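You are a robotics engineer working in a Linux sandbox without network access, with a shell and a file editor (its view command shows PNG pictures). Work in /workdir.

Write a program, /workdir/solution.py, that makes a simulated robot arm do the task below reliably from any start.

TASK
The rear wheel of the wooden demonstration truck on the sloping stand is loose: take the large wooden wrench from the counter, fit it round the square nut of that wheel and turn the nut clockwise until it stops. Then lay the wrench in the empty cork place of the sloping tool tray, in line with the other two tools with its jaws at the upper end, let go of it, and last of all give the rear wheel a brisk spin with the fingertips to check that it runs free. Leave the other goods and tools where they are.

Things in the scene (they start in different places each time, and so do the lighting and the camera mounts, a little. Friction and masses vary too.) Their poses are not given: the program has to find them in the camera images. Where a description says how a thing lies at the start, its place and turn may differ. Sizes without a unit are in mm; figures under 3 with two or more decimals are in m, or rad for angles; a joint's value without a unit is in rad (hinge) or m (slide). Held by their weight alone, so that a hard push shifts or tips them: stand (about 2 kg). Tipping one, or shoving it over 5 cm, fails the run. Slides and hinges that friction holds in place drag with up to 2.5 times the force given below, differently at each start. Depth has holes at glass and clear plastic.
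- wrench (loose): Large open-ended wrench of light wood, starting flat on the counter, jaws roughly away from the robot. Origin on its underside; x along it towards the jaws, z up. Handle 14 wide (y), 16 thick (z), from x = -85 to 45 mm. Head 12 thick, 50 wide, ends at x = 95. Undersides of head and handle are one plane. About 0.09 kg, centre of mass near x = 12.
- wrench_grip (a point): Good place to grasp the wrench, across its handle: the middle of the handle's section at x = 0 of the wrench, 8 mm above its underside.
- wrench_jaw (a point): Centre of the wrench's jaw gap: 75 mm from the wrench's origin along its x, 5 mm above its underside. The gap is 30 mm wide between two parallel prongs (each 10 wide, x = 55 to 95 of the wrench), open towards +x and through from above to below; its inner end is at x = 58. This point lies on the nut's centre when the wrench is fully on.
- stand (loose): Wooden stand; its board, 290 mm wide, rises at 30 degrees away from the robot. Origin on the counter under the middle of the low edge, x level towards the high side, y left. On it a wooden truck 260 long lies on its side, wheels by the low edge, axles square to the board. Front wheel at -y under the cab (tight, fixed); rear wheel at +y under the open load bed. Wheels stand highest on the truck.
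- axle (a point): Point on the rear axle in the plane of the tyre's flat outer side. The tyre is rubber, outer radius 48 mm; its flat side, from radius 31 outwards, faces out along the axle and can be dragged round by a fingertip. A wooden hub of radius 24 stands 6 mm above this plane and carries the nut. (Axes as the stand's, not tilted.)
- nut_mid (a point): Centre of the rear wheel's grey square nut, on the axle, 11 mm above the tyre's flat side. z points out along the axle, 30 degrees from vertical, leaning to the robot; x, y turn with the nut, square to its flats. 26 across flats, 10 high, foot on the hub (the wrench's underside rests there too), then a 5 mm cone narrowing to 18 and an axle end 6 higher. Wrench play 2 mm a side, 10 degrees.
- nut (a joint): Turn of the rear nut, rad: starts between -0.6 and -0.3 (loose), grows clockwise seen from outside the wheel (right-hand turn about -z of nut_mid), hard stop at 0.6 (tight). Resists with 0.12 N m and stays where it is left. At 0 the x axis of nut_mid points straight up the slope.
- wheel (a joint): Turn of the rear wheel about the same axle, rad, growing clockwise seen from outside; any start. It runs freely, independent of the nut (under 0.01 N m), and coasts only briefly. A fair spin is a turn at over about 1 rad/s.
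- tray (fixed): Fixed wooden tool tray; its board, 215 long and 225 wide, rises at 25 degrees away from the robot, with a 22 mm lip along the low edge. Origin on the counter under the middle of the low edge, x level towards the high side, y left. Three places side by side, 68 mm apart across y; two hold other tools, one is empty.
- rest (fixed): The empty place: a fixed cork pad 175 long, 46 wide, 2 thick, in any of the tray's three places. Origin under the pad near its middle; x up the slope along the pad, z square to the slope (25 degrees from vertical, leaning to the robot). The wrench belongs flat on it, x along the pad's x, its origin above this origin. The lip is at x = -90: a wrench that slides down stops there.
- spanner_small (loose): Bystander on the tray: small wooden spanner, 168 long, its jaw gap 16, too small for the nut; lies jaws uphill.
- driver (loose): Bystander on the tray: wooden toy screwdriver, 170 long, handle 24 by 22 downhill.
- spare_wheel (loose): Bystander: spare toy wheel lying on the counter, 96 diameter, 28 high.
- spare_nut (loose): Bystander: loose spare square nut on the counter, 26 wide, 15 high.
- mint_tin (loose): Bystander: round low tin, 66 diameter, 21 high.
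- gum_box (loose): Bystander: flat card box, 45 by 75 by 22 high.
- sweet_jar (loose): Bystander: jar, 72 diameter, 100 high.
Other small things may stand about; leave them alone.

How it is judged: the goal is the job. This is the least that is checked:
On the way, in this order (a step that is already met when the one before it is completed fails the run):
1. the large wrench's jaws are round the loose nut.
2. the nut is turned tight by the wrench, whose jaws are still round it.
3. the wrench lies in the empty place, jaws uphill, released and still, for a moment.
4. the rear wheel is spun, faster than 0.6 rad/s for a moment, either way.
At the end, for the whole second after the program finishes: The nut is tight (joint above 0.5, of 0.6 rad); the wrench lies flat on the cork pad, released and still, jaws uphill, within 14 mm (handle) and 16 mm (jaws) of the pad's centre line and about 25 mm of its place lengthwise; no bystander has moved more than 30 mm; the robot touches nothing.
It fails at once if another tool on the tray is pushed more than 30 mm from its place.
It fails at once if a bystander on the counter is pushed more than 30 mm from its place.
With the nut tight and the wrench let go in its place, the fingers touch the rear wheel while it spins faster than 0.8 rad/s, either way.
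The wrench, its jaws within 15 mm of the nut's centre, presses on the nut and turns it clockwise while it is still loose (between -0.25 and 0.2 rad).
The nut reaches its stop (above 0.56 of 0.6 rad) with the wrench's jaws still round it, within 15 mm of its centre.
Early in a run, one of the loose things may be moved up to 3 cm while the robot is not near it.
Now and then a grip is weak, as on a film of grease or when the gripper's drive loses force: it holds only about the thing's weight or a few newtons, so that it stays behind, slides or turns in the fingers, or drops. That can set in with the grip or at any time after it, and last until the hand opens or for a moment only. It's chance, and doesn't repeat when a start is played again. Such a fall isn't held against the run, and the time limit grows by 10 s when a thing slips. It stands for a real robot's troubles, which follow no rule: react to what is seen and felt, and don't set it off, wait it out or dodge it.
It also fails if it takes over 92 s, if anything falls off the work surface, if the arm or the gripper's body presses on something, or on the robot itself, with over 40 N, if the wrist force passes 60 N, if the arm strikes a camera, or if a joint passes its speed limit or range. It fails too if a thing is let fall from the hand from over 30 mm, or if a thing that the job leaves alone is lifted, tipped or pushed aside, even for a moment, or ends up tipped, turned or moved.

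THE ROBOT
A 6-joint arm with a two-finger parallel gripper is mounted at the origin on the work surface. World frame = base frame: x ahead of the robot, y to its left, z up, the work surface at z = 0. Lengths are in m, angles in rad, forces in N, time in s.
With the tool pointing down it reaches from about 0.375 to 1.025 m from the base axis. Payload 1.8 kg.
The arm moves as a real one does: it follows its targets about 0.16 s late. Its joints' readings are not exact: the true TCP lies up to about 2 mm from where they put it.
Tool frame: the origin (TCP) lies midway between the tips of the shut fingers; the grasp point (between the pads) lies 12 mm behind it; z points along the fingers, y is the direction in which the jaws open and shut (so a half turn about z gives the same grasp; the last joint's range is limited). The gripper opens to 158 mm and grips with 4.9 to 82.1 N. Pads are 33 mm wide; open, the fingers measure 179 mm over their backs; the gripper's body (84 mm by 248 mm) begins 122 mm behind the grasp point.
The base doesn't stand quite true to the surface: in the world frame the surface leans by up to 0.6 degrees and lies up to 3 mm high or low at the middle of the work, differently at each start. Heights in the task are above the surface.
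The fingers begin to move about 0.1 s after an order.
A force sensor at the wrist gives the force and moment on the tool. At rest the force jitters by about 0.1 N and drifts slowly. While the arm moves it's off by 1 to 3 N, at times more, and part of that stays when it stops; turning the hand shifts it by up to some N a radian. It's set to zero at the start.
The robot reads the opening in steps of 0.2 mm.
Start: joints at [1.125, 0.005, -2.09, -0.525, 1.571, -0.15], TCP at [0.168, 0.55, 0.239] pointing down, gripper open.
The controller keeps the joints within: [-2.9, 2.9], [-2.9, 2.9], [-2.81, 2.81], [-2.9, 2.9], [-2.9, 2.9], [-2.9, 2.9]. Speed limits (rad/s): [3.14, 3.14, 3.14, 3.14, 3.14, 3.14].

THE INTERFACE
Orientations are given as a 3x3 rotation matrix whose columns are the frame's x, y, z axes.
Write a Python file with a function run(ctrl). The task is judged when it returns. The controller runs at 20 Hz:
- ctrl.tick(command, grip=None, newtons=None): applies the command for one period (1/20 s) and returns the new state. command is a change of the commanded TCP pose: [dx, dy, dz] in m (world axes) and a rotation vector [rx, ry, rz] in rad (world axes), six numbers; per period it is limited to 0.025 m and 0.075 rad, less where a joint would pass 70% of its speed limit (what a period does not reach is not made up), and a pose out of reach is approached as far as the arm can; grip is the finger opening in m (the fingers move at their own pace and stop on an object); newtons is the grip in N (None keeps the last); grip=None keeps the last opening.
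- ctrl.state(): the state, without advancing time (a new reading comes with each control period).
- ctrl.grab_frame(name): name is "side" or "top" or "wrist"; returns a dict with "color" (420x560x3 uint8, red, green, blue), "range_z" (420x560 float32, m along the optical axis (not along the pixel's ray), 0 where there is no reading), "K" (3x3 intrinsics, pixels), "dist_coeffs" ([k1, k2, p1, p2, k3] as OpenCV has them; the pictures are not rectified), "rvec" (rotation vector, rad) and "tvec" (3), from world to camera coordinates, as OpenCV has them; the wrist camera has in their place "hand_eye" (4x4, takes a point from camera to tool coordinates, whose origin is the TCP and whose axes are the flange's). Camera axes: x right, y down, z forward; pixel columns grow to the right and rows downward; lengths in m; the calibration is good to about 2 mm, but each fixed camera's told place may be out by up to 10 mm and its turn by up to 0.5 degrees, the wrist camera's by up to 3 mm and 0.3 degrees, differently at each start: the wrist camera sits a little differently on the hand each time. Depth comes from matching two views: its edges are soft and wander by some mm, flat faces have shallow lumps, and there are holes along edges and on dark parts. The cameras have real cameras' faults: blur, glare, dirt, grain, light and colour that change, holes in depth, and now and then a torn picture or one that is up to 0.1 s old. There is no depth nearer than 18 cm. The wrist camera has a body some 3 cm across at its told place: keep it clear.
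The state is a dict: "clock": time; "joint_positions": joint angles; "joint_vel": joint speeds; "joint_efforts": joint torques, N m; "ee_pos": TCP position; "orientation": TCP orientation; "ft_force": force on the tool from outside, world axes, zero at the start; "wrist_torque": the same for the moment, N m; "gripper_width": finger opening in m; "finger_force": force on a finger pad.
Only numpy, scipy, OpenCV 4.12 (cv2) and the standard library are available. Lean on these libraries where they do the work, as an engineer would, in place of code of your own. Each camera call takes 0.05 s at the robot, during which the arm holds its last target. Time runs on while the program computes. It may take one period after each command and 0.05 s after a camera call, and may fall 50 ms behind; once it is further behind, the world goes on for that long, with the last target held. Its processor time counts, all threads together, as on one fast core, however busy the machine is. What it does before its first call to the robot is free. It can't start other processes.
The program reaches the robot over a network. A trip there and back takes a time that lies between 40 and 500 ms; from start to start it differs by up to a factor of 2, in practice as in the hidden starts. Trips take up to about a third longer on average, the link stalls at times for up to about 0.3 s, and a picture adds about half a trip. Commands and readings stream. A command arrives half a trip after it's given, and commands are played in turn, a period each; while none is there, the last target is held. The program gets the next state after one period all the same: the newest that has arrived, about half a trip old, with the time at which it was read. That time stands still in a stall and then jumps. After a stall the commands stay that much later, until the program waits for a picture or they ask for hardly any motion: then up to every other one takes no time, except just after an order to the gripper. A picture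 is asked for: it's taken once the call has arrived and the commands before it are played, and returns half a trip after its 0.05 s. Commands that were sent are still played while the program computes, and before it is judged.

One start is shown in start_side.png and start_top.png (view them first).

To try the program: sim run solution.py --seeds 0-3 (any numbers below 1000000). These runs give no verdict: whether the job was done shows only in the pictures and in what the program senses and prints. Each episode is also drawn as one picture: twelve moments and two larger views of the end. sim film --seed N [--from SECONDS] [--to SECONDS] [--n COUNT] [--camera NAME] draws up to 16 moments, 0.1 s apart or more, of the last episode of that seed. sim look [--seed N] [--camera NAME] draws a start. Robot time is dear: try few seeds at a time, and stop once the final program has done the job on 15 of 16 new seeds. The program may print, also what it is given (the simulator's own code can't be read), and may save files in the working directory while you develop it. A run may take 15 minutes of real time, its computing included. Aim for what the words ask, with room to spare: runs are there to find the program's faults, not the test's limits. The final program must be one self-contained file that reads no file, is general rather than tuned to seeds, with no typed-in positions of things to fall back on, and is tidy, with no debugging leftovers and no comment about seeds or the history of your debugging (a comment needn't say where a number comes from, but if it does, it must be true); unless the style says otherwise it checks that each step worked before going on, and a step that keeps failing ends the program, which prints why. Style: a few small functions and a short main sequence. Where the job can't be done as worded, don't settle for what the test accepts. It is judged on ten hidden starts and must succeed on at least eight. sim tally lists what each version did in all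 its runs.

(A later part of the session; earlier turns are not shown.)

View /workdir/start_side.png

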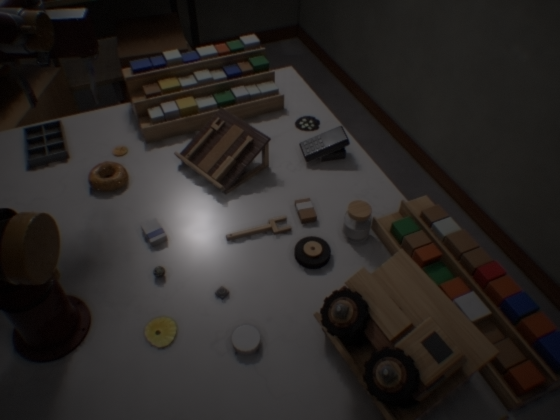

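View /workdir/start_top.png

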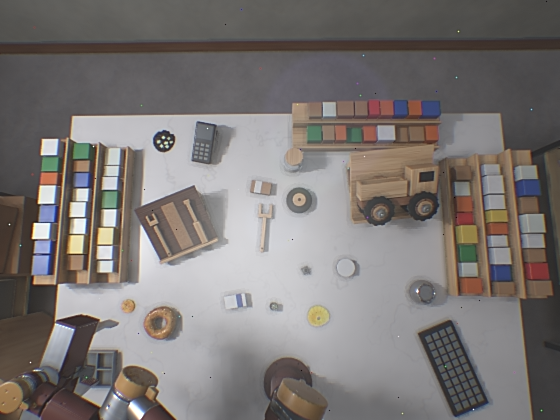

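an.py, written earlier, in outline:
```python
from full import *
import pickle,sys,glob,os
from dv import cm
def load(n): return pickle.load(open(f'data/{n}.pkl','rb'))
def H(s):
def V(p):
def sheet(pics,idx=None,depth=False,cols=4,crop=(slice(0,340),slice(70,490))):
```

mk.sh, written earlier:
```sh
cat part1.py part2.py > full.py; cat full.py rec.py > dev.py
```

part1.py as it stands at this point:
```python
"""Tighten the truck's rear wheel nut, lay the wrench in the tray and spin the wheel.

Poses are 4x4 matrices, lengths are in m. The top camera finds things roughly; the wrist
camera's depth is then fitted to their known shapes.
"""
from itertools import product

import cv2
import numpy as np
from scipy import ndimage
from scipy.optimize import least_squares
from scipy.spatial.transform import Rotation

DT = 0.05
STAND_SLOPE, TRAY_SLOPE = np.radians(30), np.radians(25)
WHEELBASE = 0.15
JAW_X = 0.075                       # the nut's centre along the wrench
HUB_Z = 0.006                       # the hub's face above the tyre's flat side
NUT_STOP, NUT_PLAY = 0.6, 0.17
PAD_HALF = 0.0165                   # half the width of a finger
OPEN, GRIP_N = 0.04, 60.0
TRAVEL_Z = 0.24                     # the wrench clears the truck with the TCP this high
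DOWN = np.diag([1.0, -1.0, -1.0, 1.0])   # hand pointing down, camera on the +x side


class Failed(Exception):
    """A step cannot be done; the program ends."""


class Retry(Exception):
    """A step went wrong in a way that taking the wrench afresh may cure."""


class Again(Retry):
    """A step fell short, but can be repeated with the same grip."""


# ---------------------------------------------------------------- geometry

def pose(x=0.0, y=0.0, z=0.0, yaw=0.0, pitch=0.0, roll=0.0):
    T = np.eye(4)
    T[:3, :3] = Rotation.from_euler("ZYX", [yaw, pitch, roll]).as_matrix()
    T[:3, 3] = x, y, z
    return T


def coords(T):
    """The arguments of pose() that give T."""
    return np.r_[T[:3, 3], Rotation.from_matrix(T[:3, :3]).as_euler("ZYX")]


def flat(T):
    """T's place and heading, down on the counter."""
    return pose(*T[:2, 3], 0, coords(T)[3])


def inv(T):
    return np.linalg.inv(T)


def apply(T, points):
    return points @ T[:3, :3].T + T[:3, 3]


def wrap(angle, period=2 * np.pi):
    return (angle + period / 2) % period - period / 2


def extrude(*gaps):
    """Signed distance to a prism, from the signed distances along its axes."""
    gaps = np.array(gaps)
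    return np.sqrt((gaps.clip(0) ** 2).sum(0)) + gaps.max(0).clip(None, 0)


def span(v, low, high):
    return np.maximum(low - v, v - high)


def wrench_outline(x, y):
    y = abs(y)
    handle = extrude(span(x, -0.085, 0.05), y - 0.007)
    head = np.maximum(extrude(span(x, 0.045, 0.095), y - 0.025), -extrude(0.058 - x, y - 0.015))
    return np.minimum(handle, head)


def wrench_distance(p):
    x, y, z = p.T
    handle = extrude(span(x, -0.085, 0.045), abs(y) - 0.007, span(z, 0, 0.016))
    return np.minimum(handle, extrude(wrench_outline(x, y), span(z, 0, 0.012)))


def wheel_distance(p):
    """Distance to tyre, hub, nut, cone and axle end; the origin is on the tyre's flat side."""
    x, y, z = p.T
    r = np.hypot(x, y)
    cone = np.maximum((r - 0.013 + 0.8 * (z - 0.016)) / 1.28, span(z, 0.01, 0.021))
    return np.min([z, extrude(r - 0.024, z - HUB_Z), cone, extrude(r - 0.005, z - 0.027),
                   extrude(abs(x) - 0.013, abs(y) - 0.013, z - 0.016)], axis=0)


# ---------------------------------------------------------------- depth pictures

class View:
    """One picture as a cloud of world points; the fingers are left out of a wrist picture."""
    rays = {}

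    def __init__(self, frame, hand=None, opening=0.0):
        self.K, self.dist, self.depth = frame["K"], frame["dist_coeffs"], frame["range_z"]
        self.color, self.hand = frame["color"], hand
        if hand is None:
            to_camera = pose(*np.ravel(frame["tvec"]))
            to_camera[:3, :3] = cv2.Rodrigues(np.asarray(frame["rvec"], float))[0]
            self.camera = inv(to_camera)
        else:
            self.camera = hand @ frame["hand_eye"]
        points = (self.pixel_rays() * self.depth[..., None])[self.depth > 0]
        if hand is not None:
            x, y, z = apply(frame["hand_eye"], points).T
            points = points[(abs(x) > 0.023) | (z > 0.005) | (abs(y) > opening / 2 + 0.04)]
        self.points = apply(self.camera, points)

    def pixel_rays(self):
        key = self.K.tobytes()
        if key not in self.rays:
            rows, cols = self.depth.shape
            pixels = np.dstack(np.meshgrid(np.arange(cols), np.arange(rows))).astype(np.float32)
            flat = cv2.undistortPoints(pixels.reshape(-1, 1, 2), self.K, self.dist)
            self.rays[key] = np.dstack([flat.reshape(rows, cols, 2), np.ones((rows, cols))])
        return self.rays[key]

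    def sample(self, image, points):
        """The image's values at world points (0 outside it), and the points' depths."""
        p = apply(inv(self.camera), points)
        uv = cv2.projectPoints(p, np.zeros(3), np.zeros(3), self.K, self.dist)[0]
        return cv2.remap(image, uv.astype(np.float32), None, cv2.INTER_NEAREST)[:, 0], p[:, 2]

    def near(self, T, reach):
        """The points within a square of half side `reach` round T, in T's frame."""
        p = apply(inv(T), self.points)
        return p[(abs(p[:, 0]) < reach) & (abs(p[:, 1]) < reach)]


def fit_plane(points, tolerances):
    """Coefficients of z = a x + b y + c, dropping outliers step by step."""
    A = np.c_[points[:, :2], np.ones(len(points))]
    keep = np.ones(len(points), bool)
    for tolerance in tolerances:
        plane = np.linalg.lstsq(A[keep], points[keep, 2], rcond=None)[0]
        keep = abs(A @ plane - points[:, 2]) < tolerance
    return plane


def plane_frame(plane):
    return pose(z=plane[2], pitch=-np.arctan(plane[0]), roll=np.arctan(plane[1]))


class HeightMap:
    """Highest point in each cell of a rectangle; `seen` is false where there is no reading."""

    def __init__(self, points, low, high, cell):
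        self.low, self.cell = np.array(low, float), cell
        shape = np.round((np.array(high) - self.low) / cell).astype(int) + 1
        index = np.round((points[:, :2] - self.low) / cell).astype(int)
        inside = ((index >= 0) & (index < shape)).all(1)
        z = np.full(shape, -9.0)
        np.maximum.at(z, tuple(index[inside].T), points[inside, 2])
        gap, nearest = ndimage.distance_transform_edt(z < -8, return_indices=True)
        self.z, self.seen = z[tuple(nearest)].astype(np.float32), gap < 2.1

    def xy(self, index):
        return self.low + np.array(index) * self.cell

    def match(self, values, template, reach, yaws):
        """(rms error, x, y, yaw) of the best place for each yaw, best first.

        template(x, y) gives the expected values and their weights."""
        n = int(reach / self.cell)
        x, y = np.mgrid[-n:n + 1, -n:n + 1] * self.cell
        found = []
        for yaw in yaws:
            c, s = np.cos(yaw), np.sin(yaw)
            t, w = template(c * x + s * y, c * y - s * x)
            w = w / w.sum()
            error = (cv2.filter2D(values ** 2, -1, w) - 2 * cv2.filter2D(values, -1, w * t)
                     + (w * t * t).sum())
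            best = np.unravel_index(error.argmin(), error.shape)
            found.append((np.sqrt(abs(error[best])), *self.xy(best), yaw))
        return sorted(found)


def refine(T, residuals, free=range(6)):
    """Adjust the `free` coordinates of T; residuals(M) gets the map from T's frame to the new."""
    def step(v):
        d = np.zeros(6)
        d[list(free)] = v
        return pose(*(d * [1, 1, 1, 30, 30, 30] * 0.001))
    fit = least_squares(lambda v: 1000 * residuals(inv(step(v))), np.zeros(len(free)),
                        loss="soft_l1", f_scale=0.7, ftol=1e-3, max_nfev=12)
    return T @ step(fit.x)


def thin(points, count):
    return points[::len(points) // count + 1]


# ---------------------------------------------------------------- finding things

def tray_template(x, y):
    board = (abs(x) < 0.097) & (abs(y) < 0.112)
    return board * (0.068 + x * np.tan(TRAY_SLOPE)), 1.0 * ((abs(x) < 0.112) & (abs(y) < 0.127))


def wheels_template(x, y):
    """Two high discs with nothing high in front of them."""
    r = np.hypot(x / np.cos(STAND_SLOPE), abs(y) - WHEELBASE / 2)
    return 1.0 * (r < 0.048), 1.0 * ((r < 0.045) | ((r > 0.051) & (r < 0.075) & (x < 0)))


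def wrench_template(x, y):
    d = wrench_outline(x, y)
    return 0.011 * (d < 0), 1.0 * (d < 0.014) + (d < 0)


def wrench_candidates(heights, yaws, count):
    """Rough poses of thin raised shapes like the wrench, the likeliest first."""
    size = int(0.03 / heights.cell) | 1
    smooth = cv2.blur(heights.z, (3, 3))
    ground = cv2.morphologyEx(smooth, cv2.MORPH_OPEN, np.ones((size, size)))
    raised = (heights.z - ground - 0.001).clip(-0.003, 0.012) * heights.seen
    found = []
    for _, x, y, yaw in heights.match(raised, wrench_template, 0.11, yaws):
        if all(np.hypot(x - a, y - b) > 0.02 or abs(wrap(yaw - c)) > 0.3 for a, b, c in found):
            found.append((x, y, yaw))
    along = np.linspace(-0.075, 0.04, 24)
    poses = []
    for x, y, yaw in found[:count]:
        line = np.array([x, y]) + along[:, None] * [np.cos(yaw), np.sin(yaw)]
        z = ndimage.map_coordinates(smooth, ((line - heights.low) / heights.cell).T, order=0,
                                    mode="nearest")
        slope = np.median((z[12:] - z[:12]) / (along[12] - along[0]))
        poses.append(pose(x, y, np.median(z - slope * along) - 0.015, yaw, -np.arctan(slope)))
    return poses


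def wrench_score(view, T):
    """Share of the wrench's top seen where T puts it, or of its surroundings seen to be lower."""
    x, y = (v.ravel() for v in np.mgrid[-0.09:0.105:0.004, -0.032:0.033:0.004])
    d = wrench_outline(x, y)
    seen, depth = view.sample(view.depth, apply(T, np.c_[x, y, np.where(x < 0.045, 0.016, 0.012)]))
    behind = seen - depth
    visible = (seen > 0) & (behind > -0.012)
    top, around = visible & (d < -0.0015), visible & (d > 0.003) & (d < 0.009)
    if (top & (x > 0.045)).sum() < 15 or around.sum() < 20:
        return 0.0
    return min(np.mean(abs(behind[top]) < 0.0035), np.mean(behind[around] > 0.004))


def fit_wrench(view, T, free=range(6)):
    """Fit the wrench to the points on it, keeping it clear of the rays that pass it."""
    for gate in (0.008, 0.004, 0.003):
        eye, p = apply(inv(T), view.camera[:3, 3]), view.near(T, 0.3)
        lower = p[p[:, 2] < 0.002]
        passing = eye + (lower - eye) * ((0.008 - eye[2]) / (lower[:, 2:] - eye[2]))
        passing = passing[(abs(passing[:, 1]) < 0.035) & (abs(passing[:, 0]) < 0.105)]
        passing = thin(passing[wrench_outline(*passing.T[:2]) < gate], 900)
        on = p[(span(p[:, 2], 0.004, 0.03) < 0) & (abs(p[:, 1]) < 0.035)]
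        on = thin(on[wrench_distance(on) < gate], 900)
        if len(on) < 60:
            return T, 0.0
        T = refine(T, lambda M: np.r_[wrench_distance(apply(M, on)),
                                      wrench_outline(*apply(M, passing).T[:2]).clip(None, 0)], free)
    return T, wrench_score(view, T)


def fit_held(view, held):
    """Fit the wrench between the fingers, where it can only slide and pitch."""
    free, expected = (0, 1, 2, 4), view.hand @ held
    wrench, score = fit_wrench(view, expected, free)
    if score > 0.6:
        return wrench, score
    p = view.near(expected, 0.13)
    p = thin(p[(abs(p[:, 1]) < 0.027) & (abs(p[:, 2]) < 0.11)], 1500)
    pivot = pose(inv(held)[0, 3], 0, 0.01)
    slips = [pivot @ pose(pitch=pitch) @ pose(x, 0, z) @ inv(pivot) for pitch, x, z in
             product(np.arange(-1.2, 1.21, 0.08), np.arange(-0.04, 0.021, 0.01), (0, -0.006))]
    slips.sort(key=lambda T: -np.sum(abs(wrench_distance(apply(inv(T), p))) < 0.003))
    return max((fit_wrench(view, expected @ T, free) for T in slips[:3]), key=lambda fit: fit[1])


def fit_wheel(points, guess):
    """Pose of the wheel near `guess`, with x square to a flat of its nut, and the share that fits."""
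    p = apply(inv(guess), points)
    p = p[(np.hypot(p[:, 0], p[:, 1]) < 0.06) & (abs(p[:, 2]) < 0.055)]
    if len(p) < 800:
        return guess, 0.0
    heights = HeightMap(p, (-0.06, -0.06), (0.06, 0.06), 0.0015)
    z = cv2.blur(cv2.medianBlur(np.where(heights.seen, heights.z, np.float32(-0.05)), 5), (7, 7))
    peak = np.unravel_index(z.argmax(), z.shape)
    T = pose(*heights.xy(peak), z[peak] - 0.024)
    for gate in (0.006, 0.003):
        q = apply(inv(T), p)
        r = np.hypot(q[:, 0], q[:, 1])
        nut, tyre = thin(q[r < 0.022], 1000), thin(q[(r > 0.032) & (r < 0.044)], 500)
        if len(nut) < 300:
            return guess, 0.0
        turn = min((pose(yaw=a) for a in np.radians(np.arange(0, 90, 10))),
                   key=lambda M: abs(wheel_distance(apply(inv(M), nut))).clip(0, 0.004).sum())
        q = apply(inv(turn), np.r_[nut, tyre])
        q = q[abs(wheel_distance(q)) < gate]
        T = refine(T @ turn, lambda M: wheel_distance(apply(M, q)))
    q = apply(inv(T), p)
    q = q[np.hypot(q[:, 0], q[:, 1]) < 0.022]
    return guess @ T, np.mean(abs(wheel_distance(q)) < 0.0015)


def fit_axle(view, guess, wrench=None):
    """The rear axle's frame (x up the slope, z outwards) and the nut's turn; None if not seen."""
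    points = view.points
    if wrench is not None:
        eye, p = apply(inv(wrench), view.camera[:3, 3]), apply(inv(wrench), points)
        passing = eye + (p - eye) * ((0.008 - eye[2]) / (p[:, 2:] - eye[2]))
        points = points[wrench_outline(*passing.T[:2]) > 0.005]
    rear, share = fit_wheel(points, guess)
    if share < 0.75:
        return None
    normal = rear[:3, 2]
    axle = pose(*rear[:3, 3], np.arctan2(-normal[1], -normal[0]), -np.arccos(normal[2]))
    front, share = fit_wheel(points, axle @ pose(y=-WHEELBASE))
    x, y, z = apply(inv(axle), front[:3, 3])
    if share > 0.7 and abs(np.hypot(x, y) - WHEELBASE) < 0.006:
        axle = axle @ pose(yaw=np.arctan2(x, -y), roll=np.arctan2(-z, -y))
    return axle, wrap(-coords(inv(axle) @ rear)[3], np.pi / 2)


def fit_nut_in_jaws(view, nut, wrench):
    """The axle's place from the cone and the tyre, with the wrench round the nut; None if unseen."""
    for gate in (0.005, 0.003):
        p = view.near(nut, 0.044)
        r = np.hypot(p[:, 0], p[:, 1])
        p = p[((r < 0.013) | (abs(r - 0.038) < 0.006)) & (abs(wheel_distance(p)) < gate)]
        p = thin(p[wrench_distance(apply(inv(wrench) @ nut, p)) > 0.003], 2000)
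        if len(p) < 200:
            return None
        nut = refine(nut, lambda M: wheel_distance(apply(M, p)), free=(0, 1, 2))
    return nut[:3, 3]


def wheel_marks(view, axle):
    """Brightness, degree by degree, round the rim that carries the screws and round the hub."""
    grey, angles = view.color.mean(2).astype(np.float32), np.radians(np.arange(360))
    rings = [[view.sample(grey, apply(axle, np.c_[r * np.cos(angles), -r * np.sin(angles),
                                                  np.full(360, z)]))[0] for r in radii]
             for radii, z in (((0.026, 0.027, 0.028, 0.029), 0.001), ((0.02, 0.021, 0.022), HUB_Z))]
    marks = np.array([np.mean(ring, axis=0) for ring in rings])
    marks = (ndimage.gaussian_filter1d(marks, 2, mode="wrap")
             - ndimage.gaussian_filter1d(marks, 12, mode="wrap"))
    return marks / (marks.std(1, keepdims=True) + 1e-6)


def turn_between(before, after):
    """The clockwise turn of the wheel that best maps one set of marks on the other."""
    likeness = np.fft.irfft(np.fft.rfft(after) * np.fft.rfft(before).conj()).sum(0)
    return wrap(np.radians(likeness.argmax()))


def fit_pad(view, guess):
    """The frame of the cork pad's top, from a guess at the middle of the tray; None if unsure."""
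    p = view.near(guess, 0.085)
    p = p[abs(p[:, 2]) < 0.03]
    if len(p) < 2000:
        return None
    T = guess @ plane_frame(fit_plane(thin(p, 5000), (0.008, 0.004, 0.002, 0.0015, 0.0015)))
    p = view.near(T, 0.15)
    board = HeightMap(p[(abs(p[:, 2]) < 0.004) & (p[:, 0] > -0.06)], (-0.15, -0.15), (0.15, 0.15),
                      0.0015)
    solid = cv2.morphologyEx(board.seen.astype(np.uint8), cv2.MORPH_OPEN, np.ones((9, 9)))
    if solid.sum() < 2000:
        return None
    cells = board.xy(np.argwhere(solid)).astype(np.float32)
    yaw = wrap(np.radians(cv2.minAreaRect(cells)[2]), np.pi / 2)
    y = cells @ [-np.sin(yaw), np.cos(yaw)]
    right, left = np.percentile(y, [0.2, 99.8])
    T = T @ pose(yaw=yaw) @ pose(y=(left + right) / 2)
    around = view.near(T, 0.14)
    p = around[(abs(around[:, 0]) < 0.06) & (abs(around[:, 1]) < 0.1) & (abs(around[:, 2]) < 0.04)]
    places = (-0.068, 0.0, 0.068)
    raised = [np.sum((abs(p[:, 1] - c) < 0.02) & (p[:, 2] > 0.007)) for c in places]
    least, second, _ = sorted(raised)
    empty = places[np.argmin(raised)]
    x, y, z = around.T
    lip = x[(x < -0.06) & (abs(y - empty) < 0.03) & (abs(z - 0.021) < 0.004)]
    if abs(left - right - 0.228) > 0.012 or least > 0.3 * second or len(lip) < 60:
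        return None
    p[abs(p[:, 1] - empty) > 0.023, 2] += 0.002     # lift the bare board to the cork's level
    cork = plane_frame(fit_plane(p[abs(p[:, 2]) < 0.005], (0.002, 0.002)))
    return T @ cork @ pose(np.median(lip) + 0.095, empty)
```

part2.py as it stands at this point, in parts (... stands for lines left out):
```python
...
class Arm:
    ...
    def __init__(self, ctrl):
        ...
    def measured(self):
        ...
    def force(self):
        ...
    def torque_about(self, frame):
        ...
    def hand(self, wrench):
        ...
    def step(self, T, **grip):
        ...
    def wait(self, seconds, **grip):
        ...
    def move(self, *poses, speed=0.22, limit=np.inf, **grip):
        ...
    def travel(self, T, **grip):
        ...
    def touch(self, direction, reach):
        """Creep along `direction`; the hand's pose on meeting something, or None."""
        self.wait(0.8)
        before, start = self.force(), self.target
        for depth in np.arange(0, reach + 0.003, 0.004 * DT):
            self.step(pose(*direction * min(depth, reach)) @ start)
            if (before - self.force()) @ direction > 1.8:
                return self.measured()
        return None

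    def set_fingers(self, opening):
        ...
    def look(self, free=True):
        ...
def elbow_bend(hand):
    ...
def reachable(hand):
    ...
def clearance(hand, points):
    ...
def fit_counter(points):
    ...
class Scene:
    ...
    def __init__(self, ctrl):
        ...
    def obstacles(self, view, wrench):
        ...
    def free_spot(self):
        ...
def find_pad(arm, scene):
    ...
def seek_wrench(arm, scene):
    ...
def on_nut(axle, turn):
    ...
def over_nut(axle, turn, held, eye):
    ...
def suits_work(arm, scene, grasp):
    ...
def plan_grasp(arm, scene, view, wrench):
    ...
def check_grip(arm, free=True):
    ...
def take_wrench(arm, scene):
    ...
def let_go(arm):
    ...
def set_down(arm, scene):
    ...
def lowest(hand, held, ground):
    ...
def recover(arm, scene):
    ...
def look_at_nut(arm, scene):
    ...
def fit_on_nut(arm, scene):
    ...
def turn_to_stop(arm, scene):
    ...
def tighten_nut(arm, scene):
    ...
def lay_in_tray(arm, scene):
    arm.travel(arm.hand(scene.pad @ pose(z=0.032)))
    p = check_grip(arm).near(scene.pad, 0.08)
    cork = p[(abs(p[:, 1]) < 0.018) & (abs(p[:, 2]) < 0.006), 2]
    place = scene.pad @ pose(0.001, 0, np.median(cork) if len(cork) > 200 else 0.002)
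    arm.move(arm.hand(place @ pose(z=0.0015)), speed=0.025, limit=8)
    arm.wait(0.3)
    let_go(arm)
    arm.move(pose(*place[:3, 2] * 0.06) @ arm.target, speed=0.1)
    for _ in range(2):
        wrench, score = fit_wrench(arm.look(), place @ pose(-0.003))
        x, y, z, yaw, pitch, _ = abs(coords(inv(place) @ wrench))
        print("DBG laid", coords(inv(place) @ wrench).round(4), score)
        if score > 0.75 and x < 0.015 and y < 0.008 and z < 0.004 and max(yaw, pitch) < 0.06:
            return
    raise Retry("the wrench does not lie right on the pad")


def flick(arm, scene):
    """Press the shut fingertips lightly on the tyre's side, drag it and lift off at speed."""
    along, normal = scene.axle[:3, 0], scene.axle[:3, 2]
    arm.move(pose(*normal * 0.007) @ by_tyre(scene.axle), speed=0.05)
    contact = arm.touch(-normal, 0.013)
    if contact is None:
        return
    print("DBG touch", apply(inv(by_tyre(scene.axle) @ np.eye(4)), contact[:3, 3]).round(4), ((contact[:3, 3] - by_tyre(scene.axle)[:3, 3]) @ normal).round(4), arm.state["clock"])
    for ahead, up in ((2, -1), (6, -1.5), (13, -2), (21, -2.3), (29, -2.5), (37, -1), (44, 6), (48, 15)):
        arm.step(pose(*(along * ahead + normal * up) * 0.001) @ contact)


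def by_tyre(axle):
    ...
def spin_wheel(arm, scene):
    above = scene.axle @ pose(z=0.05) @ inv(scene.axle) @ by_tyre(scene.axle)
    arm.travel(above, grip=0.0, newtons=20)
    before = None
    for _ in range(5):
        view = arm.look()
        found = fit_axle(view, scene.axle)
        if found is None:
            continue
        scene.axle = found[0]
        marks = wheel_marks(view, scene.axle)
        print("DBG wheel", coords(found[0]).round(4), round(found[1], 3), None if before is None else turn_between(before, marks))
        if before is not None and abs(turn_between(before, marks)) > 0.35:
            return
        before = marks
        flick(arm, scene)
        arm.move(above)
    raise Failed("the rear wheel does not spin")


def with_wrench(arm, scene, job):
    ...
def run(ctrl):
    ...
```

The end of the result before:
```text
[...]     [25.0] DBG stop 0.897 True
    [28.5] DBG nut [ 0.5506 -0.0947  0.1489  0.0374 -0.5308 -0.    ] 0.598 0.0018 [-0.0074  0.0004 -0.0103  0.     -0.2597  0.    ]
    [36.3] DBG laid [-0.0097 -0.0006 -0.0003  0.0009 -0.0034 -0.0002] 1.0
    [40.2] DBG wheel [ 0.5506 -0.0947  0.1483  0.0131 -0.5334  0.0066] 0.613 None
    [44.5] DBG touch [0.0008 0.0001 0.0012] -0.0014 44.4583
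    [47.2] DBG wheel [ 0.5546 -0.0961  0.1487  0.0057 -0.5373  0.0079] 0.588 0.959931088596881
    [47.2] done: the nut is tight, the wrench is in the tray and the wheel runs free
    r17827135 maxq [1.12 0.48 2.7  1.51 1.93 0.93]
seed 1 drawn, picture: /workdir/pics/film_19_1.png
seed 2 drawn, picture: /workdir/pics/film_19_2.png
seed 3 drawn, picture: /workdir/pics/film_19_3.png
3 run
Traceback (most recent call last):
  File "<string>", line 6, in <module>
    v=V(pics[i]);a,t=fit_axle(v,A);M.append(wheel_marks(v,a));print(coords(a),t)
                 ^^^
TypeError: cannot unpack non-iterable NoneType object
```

```bash
cd /workdir; python3 -c "
from an import *
P=[]
for n in ('r17828815','r17826497','r17827135'):
  pics,log,out=load(n);P+=pics[-2:]
  A=np.array(eval([o for _,o in out if 'axle' in o][0][9:]));t=float([o for _,o in out if 'touch' in o][0].split()[-1])
  for c,k,s in log:
    if t-.3<s['clock']<t+1.1:print('%.2f'%s['clock'],(apply(inv(A),s['ee_pos'])*1e3).round(1),(A[:3,:3].T@s['ft_force']).round(1))
  print([p[2]['clock'] for p in pics[-4:]])
sheet(P,None,True)
"
```

View /workdir/m.png

```text
46.55 [-32.7  39.6   6.3] [-0.7 -0.4  0.2]
46.60 [-32.7  39.6   6.1] [-0.9 -0.5  0.2]
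46.64 [-32.6  39.5   6. ] [-0.8 -0.3  0.1]
46.68 [-32.3  39.4   5.9] [-0.6 -0.4  0.4]
46.73 [-32.1  39.4   5.7] [-0.6 -0.4  0.5]
46.80 [-32.2  39.4   5.5] [-0.8 -0.4  1.6]
46.83 [-32.1  39.4   5.4] [-1.  -0.3  2.4]
46.90 [-32.   39.4   5.2] [-0.8  0.1  4.2]
46.95 [-31.9  39.4   5. ] [-1.1  0.4  5.8]
47.00 [-31.9  39.5   4.9] [-1.2  0.6  7.6]
47.05 [-31.8  39.5   4.8] [-1.3  1.1  9.7]
47.10 [-31.6  39.5   4.6] [-1.6  1.1  9. ]
47.14 [-31.5  39.5   4.5] [-1.4  0.9  8.6]
47.19 [-31.4  39.4   4.3] [-2.3  0.6  8.4]
47.23 [-30.5  39.7   4.2] [-3.4  1.6  7.5]
47.29 [-27.   40.6   3.8] [-3.6  3.   5.4]
47.33 [-23.2  40.9   3.5] [-3.6  2.9  4.2]
47.38 [-17.3  40.9   3.1] [-3.4  2.6  3.7]
47.43 [-9.9 40.6  3. ] [-1.5  1.8  2.3]
47.50 [-0.3 38.8  4.6] [-0.5 -0.4  0.4]
47.55 [ 5.6 39.1  7.2] [ 0.8 -0.  -0.9]
47.60 [ 9.9 38.9 11.5] [-0.  -0.9  1. ]
47.65 [12.2 38.9 15.9] [ 2.4 -0.9  0.8]
47.69 [11.2 39.4 19.8] [ 0.3 -1.  -0.2]
47.75 [ 8.  41.5 26.4] [ 0.8 -0.5  0.4]
47.79 [ 3.4 42.4 31.5] [ 0.2 -0.1  0.9]
47.84 [-4.4 42.7 37.5] [-0.1 -1.   0.9]
47.90 [-13.4  43.6  44.1] [-1.9 -0.1  1.4]
[34.8667, 38.7333, 42.6, 48.75]
42.30 [-33.5  39.4   7.3] [-1.6 -0.2  0.8]
42.33 [-33.4  39.4   7.2] [-1.6 -0.1  0.8]
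42.40 [-33.4  39.4   6.9] [-1.8 -0.2  1. ]
42.45 [-33.4  39.4   6.7] [-1.7 -0.1  1. ]
42.49 [-33.4  39.3   6.6] [-1.8 -0.   1.6]
42.55 [-33.4  39.3   6.4] [-2.   0.7  3.2]
42.59 [-33.4  39.3   6.2] [-2.3  1.1  4.7]
42.65 [-33.4  39.2   6.1] [-2.8  1.6  7. ]
42.70 [-33.4  39.2   5.9] [-3.   2.4  9. ]
42.75 [-33.3  39.1   5.7] [-2.8  1.7  8.1]
42.79 [-33.2  39.    5.6] [-2.8  1.3  8.1]
42.85 [-33.3  38.9   5.4] [-2.6  0.4 10.4]
42.89 [-33.1  39.    5.1] [-3.5  0.1 12.3]
42.95 [-29.9  40.2   4.1] [-4.8  1.4  8.2]
43.00 [-24.4  41.4   3.3] [-4.   2.1  4.3]
43.05 [-18.   41.7   2.8] [-3.4  2.   3.6]
43.09 [-12.1  41.6   3. ] [-1.9  1.5 -0.5]
43.15 [-3.9 40.7  5.5] [-2.  -0.6  0.8]
43.19 [ 1.5 41.   8.4] [-0.2  1.  -0.7]
43.24 [ 5.9 40.3 13. ] [-0.5 -0.6  1. ]
43.27 [ 7.5 40.3 15.8] [ 1.3 -1.5  0.9]
43.35 [ 4.8 42.3 22.2] [-1.3  1.3 -0.4]
43.39 [ 2.  41.8 27.2] [-0.6 -1.   0.9]
43.42 [-1.2 41.3 31.5] [-0.8 -1.6  1.9]
43.50 [-11.9  42.   40.3] [-1.6  0.2  1.7]
43.52 [-15.8  42.1  43. ] [-3.7  0.6  2.1]
43.60 [-24.   42.5  49.5] [-3.2 -0.   2. ]
43.64 [-26.6  42.4  51.8] [-2.2 -0.3  2. ]
[44.3, 45.2083, 46.1167, 47.0333]
44.20 [-33.9  40.2   6.3] [-0.1 -0.6 -0.2]
44.25 [-33.9  40.2   6.1] [-0.  -0.6 -0.1]
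44.30 [-34.   40.2   5.9] [-0.1 -0.5 -0.3]
44.36 [-33.6  40.2   5.7] [ 0.3 -0.6 -0.2]
44.41 [-33.4  40.2   5.6] [ 0.1 -0.4  0.6]
44.46 [-33.4  40.2   5.4] [-0.1 -0.3  2. ]
44.49 [-33.4  40.2   5.3] [-0.3 -0.1  2.8]
44.56 [-33.2  40.2   5.1] [-0.5  0.3  4.8]
44.61 [-33.1  40.2   5. ] [-0.7  0.7  6.8]
44.65 [-33.1  40.3   4.9] [-0.9  1.   8.6]
44.70 [-32.6  40.3   4.7] [-1.9  0.7  7.4]
44.75 [-30.8  40.7   4.3] [-2.7  1.2  6. ]
44.80 [-26.8  41.3   3.8] [-2.2  2.4  3.9]
44.86 [-20.2  41.4   3.4] [-1.3  2.4  3.7]
44.91 [-13.1  41.1   3.2] [-0.7  2.4  3.9]
44.95 [-6.9 40.2  3.5] [ 0.3 -0.7 -0.8]
45.01 [ 0.8 39.4  5.4] [ 1.  -1.6 -0.4]
45.05 [ 5.1 39.9  7.9] [ 1.5  0.6 -2.4]
45.08 [ 8.  39.6 10.9] [ 1.1 -0.8 -0.4]
45.15 [11.3 39.6 16.9] [ 2.9 -1.4 -1. ]
45.21 [ 9.1 41.1 22.7] [ 1.7 -1.  -1.5]
45.26 [ 5.5 42.1 28.8] [ 2.7 -0.1 -0.3]
45.30 [ 0.1 42.  34. ] [ 1.9 -1.4  0.2]
45.36 [-9.1 42.5 41.1] [ 0.4 -0.2 -0.3]
45.39 [-14.1  42.8  44.9] [-0.4 -0.7  0.3]
45.45 [-20.8  42.8  50.5] [-0.6 -0.3  1.6]
45.51 [-24.9  42.9  54. ] [-0.7  0.4  1.1]
45.55 [-27.   42.5  55.5] [-0.1 -1.   0.7]
[36.2417, 40.2333, 46.2083, 47.1667]
```

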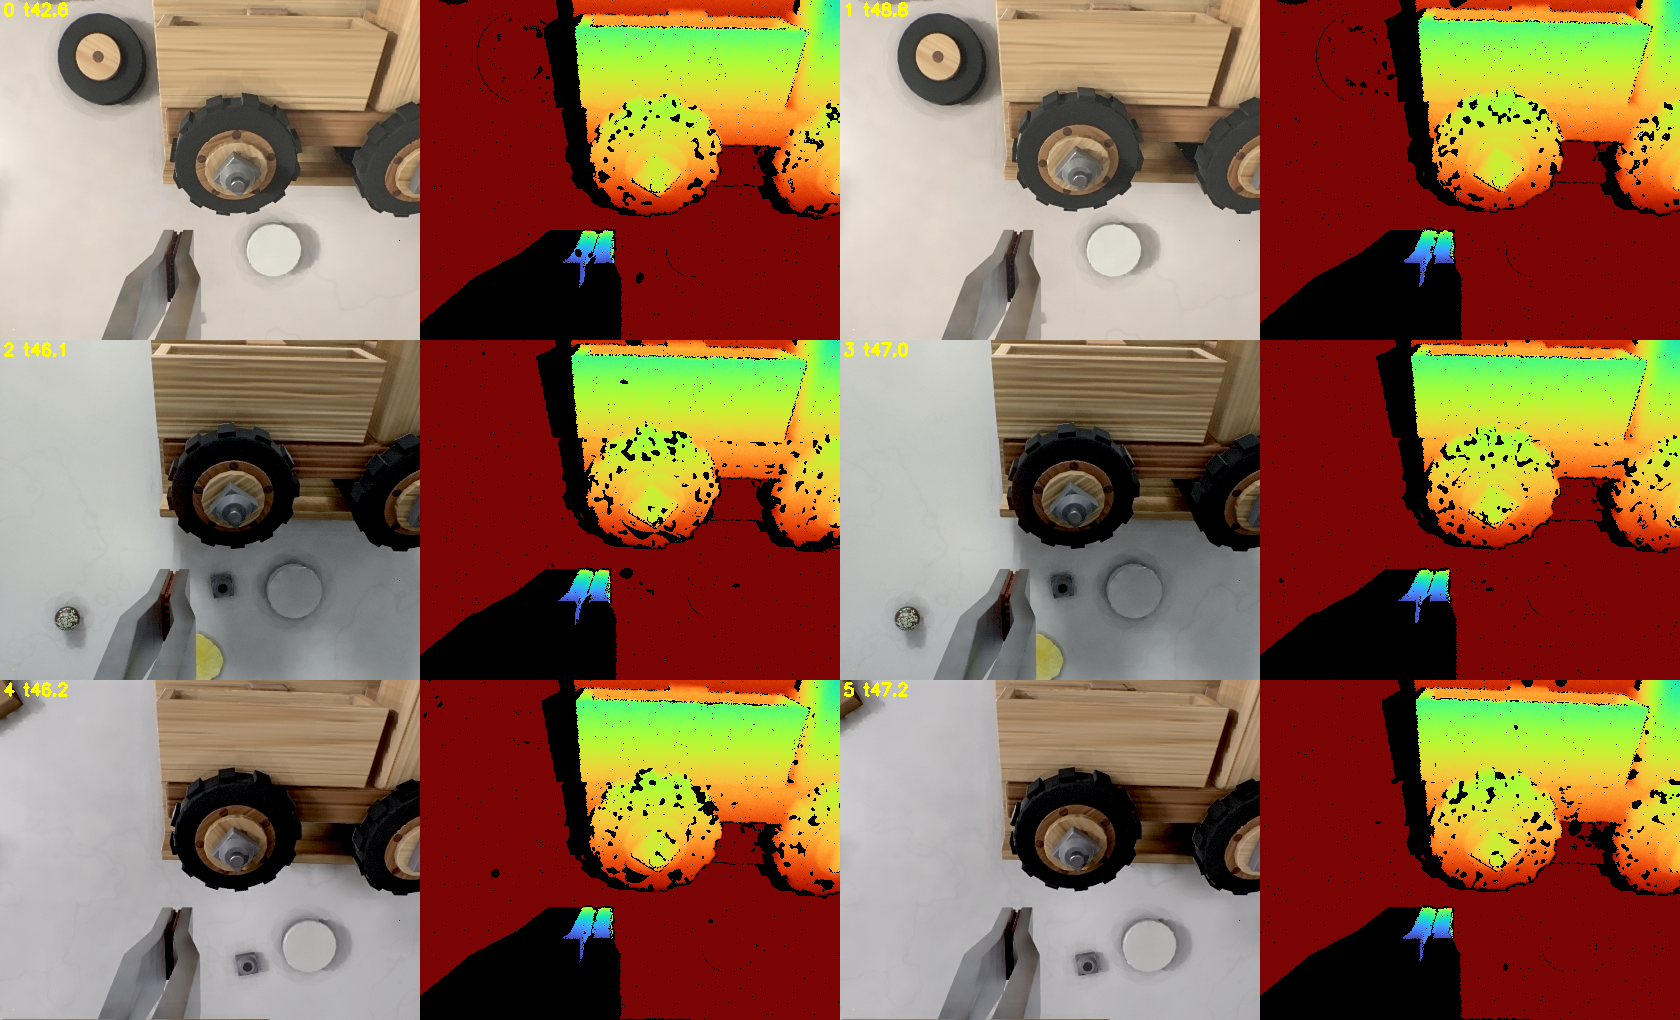

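```bash
cd /workdir; cat > ed.py <<'E'
class F:
    def __init__(s,n):s.n=n;s.s=open(n).read()
    def rep(s,a,b):
        assert s.s.count(a)==1,(s.s.count(a),a)
        s.s=s.s.replace(a,b);open(s.n,'w').write(s.s)
p1,p2=F('part1.py'),F('part2.py')
E
python3 - <<'E'
from ed import *
p1.rep('''        points = (self.pixel_rays() * self.depth[..., None])[self.depth > 0]
        if hand is not None:
            x, y, z = apply(frame["hand_eye"], points).T
            points = points[(abs(x) > 0.023) | (z > 0.005) | (abs(y) > opening / 2 + 0.04)]
        self.points = apply(self.camera, points)
''','''        points, keep = self.pixel_rays() * self.depth[..., None], self.depth > 0
        if hand is not None:
            x, y, z = apply(frame["hand_eye"], points).transpose(2, 0, 1)
            fingers = keep & (abs(x) < 0.021) & (z < 0.005) & (abs(y) < opening / 2 + 0.04)
            keep &= cv2.dilate(fingers.astype(np.uint8), np.ones((7, 7))) == 0
        self.points = apply(self.camera, points[keep])
''')
p1.rep('''    if share < 0.75:
        return None
    normal = rear[:3, 2]
''','''    normal = rear[:3, 2]
    if share < 0.75 or abs(np.arccos(normal[2]) - STAND_SLOPE) > 0.06:
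        return None
''')
p1.rep("np.median(lip) + 0.095","np.median(lip) + 0.0925")
p2.rep("scene.pad @ pose(0.001, 0,","scene.pad @ pose(0.002, 0,")
p2.rep("place @ pose(-0.003))","place @ pose(-0.005))")
p2.rep("x < 0.015 and y","x < 0.018 and y")
p2.rep("reach + 0.003, 0.004 * DT","reach + 0.002, 0.0025 * DT")
p2.rep("direction > 1.8","direction > 1.5")
p2.rep('''def flick(arm, scene):''','''def flick(arm, scene, press):''')
p2.rep("normal * 0.007) @ by_tyre(scene.axle), speed=0.05)","normal * 0.0045) @ by_tyre(scene.axle), speed=0.05)")
p2.rep("arm.touch(-normal, 0.013)","arm.touch(-normal, 0.01)")
p2.rep('''    for ahead, up in ((2, -1), (6, -1.5), (13, -2), (21, -2.3), (29, -2.5), (37, -1), (44, 6), (48, 15)):
        arm.step(pose(*(along * ahead + normal * up) * 0.001) @ contact)
''','''    for ahead in (0.002, 0.006, 0.013, 0.021, 0.029, 0.037):
        arm.step(pose(*(along * ahead - normal * press * (0.4 + ahead / 0.05))) @ contact)
    for _ in range(2):
        arm.step(pose(*(along * 0.006 + normal * 0.009)) @ arm.target)
''')
p2.rep("scene.axle @ pose(z=0.05) @ inv(scene.axle) @ by_tyre","pose(*scene.axle[:3, 2] * 0.06) @ by_tyre")
p2.rep('''    before = None
    for _ in range(5):''','''    before, press = None, 0.0013
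    for _ in range(6):''')
p2.rep('''        before = marks
        flick(arm, scene)
''','''        flick(arm, scene, press)
        before, press = marks, press + 0.001
''')
E
sh mk.sh; python3 -c "
from an import *
for n in ('r17828815','r17826497','r17827135'):
  pics,log,out=load(n);A=np.array(eval([o for _,o in out if 'axle' in o][0][9:]));M=[]
  for p in pics[-5:]:
    v=V(p)
    if p[2]['gripper_width']>.005:continue
    r=fit_axle(v,A);print(r and (coords(r[0]),r[1]))
    if r:M.append(wheel_marks(v,r[0]))
  for m in M[1:]:
    l=np.fft.irfft(np.fft.rfft(m)*np.fft.rfft(M[0]).conj())/360;print(turn_between(M[0],m),l.max(1),l.argmax(1),l[:,0])
"; sim run dev.py --seeds 5-10 | grep -v -e 'DBG axle' -e printed -e drawn
```

```text
(array([ 0.545, -0.183,  0.148, -0.143, -0.526,  0.009]), np.float64(0.5917844457300856))
(array([ 0.548, -0.186,  0.148, -0.149, -0.524,  0.008]), np.float64(0.5897390065316621))
0.9424777960769379 [0.929 0.49 ] [342  54] [-0.403  0.483]
(array([ 0.43 , -0.121,  0.151,  0.132, -0.517,  0.004]), np.float64(0.6028553863526451))
(array([ 0.437, -0.121,  0.151,  0.118, -0.512,  0.004]), np.float64(0.5751749448800161))
(array([ 0.437, -0.121,  0.151,  0.119, -0.515,  0.004]), np.float64(0.5973855188468111))
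(array([ 0.437, -0.121,  0.151,  0.118, -0.515,  0.004]), np.float64(0.603635659391903))
(array([ 0.437, -0.121,  0.151,  0.118, -0.514,  0.004]), np.float64(0.5777242932589797))
0.7504915783575616 [0.802 0.358] [43 42] [0.051 0.037]
0.7504915783575616 [0.837 0.413] [44 42] [0.08  0.105]
0.7504915783575616 [0.838 0.476] [43 43] [0.1   0.063]
0.7504915783575616 [0.853 0.402] [43 42] [0.082 0.081]
(array([ 0.551, -0.094,  0.148,  0.013, -0.529,  0.006]), np.float64(0.6338771085028714))
(array([ 0.554, -0.096,  0.149,  0.007, -0.535,  0.007]), np.float64(0.61788847221496))
(array([ 0.554, -0.096,  0.149,  0.006, -0.537,  0.007]), np.float64(0.619544616107705))
0.9773843811168241 [0.75  0.536] [ 56 357] [-0.36   0.431]
0.959931088596881 [0.653 0.5  ] [ 56 356] [-0.287  0.376]
seed 5: ran (48.13 s, 0.99 s of it while the program computed)
  peaks (forces smoothed over 0.04 s; joint_speed as a share of its limit): {'wrist_N': 9.62, 'joint_speed': 0.34}
    [6.5] DBG grasp 15 0.01 0 True 0.041 [ 0.513  0.099 -0.003  0.209 -0.004  0.012]
    [15.7] DBG nut [ 0.5144 -0.1397  0.1471 -0.0774 -0.5251  0.0134] -0.306 0.0128 [-0.0074  0.0002 -0.0098  0.     -0.2583  0.    ]
    [18.6] DBG seat [75.7 -0.5 -8.4] [-0.4 -0.8  0.4] [ 0.4 -0.7 -2.5]
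    [25.8] DBG stop 0.943 True
    [29.6] DBG nut [ 0.5127 -0.1429  0.1463 -0.0605 -0.5204  0.    ] 0.685 0.0029 [-0.0075  0.0001 -0.0098  0.     -0.2572 -0.    ]
    [37.5] DBG laid [-0.008  -0.0008 -0.0002  0.0073 -0.003  -0.0059] 1.0
    [41.5] DBG wheel [ 0.5131 -0.142   0.1461 -0.0898 -0.5213  0.0121] 0.592 None
    [44.8] DBG touch [-0.0007  0.     -0.0021] 0.0022 44.8417
    [46.7] DBG wheel [ 0.5155 -0.1429  0.1464 -0.0952 -0.523   0.0126] 0.594 1.0122909661567112
    [46.7] done: the nut is tight, the wrench is in the tray and the wheel runs free
    r17911818 maxq [1.12 0.55 2.75 1.44 1.95 1.11]
seed 6: ran (48.17 s, 0.88 s of it while the program computed)
  peaks (forces smoothed over 0.04 s; joint_speed as a share of its limit): {'wrist_N': 8.56, 'joint_speed': 0.42}
    [6.5] DBG grasp 15 0.01 0 True 0.077 [0.404 0.013 0.005 0.579 0.003 0.016]
    [15.3] DBG nut [ 0.5916 -0.1638  0.1546 -0.0483 -0.5131  0.0083] -0.487 0.0067 [-0.0075  0.0006 -0.0095  0.     -0.2575 -0.    ]
    [18.2] DBG seat [77.3  0.1 -8. ] [0.5 0.1 0.4] [ 0.9 -1.  -0.9]
    [25.0] DBG stop 0.891 True
    [28.6] DBG nut [ 0.5907 -0.1644  0.155  -0.0393 -0.5168  0.    ] 0.585 0.0013 [-0.0075  0.0004 -0.0096  0.     -0.2594 -0.    ]
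    [36.1] DBG laid [-0.0062 -0.0004 -0.0002  0.0003 -0.0062  0.0077] 1.0
    [39.6] DBG wheel [ 0.5911 -0.1642  0.1544 -0.0502 -0.5149  0.0059] 0.58 None
    [44.8] DBG touch [ 0.0007 -0.      0.0024] -0.0025 44.8333
    [46.7] DBG wheel [ 0.5934 -0.1657  0.1548 -0.0539 -0.5144  0.0061] 0.606 -2.7227136331111534
    [46.7] done: the nut is tight, the wrench is in the tray and the wheel runs free
    r17915271 maxq [1.12 0.52 2.67 1.41 1.92 1.03]
seed 7: ran (52.31 s, 1.18 s of it while the program computed)
  peaks (forces smoothed over 0.04 s; joint_speed as a share of its limit): {'wrist_N': 9.31, 'joint_speed': 0.42}
    [8.1] DBG grasp 15 0.01 0 True 0.035 [ 0.554  0.07  -0.    -0.359  0.     0.007]
    [17.4] DBG nut [ 0.5759 -0.2233  0.1489 -0.0882 -0.5228  0.0095] -0.284 0.0259 [-0.0075  0.0006 -0.0098  0.     -0.2565  0.    ]
    [18.9] DBG nut [ 0.5761 -0.2233  0.1493 -0.0911 -0.524   0.0103] -0.388 0.0005 [-0.0075  0.0003 -0.0099  0.     -0.2584  0.    ]
    [21.7] DBG seat [76.5 -0.5 -8.4] [ 0.4 -0.3  0.4] [-0.5 -1.1 -2. ]
    [28.5] DBG stop 0.908 True
    [32.1] DBG nut [ 0.5737 -0.2247  0.1495 -0.0656 -0.5248  0.    ] 0.66 0.0028 [-0.0073  0.0002 -0.0099  0.     -0.259   0.    ]
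    [40.4] DBG laid [-0.0063 -0.0001 -0.0002 -0.0011 -0.0028 -0.0118] 1.0
    [44.8] DBG wheel [ 0.5732 -0.2255  0.1488 -0.0956 -0.5261  0.0101] 0.635 None
    [49.0] DBG touch [-0.      0.0002  0.0001] -0.0 49.0
    [50.9] DBG wheel [ 0.5758 -0.2269  0.1493 -0.1014 -0.5257  0.0108] 0.614 1.0122909661567112
    [50.9] done: the nut is tight, the wrench is in the tray and the wheel runs free
    r17916829 maxq [1.12 0.48 2.57 1.4  1.95 1.11]
seed 8: ran (49.43 s, 1.16 s of it while the program computed)
  peaks (forces smoothed over 0.04 s; joint_speed as a share of its limit): {'wrist_N': 8.79, 'joint_speed': 0.54}
    [6.4] DBG grasp 15 0.01 0 True 0.066 [ 0.497  0.044 -0.002 -0.709  0.001 -0.011]
    [15.6] DBG nut [ 0.4552 -0.2372  0.1504  0.0776 -0.5236  0.0015] -0.518 0.0182 [-0.0072  0.0001 -0.0097  0.     -0.2639 -0.    ]
    [17.0] DBG nut [ 0.4554 -0.237   0.1508  0.0758 -0.5214  0.0018] -0.529 0.0005 [-0.0072  0.0002 -0.0096  0.     -0.2623 -0.    ]
    [19.7] DBG seat [76.3  0.4 -8.1] [-0.5 -0.1  0.4] [-0.9  1.2 -1.3]
    [26.5] DBG stop 0.884 True
    [30.0] DBG nut [ 0.4546 -0.2383  0.1499  0.0763 -0.5155  0.    ] 0.598 0.0016 [-0.0071  0.0003 -0.0097  0.     -0.2652 -0.    ]
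    [38.0] DBG laid [-0.0082 -0.0009 -0.0001  0.0038 -0.0024 -0.0042] 1.0
    [42.3] DBG wheel [ 0.4542 -0.239   0.1502  0.0754 -0.5235  0.0001] 0.602 None
    [46.2] DBG touch [-0.0006  0.0002  0.0004] -0.0001 46.225
    [48.0] DBG wheel [ 0.4591 -0.2399  0.1502  0.0672 -0.5186 -0.0011] 0.637 0.9075712110370517
    [48.0] done: the nut is tight, the wrench is in the tray and the wheel runs free
    r17915703 maxq [1.12 0.68 2.7  1.42 1.97 1.55]
seed 9: ran (47.93 s, 0.9 s of it while the program computed)
  peaks (forces smoothed over 0.04 s; joint_speed as a share of its limit): {'wrist_N': 8.58, 'joint_speed': 0.3}
    [6.5] DBG grasp 15 0.01 0 True 0.041 [ 0.405  0.164 -0.003  0.588  0.002 -0.007]
    [15.9] DBG nut [ 0.5306 -0.1491  0.1503  0.0783 -0.5233  0.0007] -0.414 0.0131 [-0.0078  0.0003 -0.0096  0.     -0.255  -0.    ]
    [18.7] DBG seat [75.6 -0.6 -8.3] [-0.3 -0.6  0.7] [-0.7 -0.7 -0.7]
    [25.5] DBG stop 0.907 True
    [29.2] DBG nut [ 0.531  -0.1505  0.1501  0.0558 -0.5207  0.    ] 0.598 0.0015 [-0.0063  0.0006 -0.0107  0.     -0.2706 -0.    ]
    [37.0] DBG laid [-0.0054 -0.0006 -0.0002  0.0067 -0.0063 -0.0011] 1.0
    [40.6] DBG wheel [ 0.5308 -0.1508  0.1498  0.0647 -0.518  -0.0012] 0.625 None
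    [44.6] DBG touch [-0.0003  0.0001 -0.0004] 0.0005 44.6
    [46.5] DBG wheel [ 0.5328 -0.1518  0.15    0.0625 -0.5178 -0.0014] 0.624 1.0297442586766543
    [46.5] done: the nut is tight, the wrench is in the tray and the wheel runs free
    r17956805 maxq [1.12 0.47 2.67 1.44 1.96 1.16]
seed 10: ran (51.1 s, 0.97 s of it while the program computed)
  peaks (forces smoothed over 0.04 s; joint_speed as a share of its limit): {'wrist_N': 7.74, 'joint_speed': 0.41}
    [8.4] DBG grasp 15 0.01 0 True 0.019 [ 0.513  0.017 -0.001 -0.196  0.008 -0.002]
    [17.3] DBG nut [ 0.5377 -0.1954  0.1496 -0.1112 -0.5146  0.0092] -0.583 0.0262 [-0.0073  0.0001 -0.0099 -0.     -0.2587  0.    ]
    [18.8] DBG nut [ 0.538  -0.196   0.15   -0.1149 -0.5152  0.0101] -0.569 0.0008 [-0.0072  0.0001 -0.0098 -0.     -0.2597 -0.    ]
    [21.6] DBG seat [76.4  0.3 -8.6] [0.  0.  0.2] [ 0.5 -0.  -1.6]
    [28.5] DBG stop 0.883 True
    [32.1] DBG nut [ 0.5369 -0.1961  0.1499 -0.099  -0.5203  0.    ] 0.565 0.0011 [-0.0073  0.0001 -0.0099 -0.     -0.2597 -0.    ]
    [40.1] DBG laid [-0.0064  0.0001  0.0004 -0.0029 -0.0008 -0.0042] 1.0
    [43.9] DBG wheel [ 0.5359 -0.1972  0.1492 -0.1128 -0.5159  0.0085] 0.565 None
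    [47.8] DBG touch [-0.0005  0.0001 -0.0004] 0.0006 47.8333
    [49.7] DBG wheel [ 0.5375 -0.1987  0.1496 -0.1162 -0.5165  0.0092] 0.583 0.959931088596881
    [49.7] done: the nut is tight, the wrench is in the tray and the wheel runs free
    r17960698 maxq [1.12 0.49 2.65 1.48 1.93 1.15]
6 run
```

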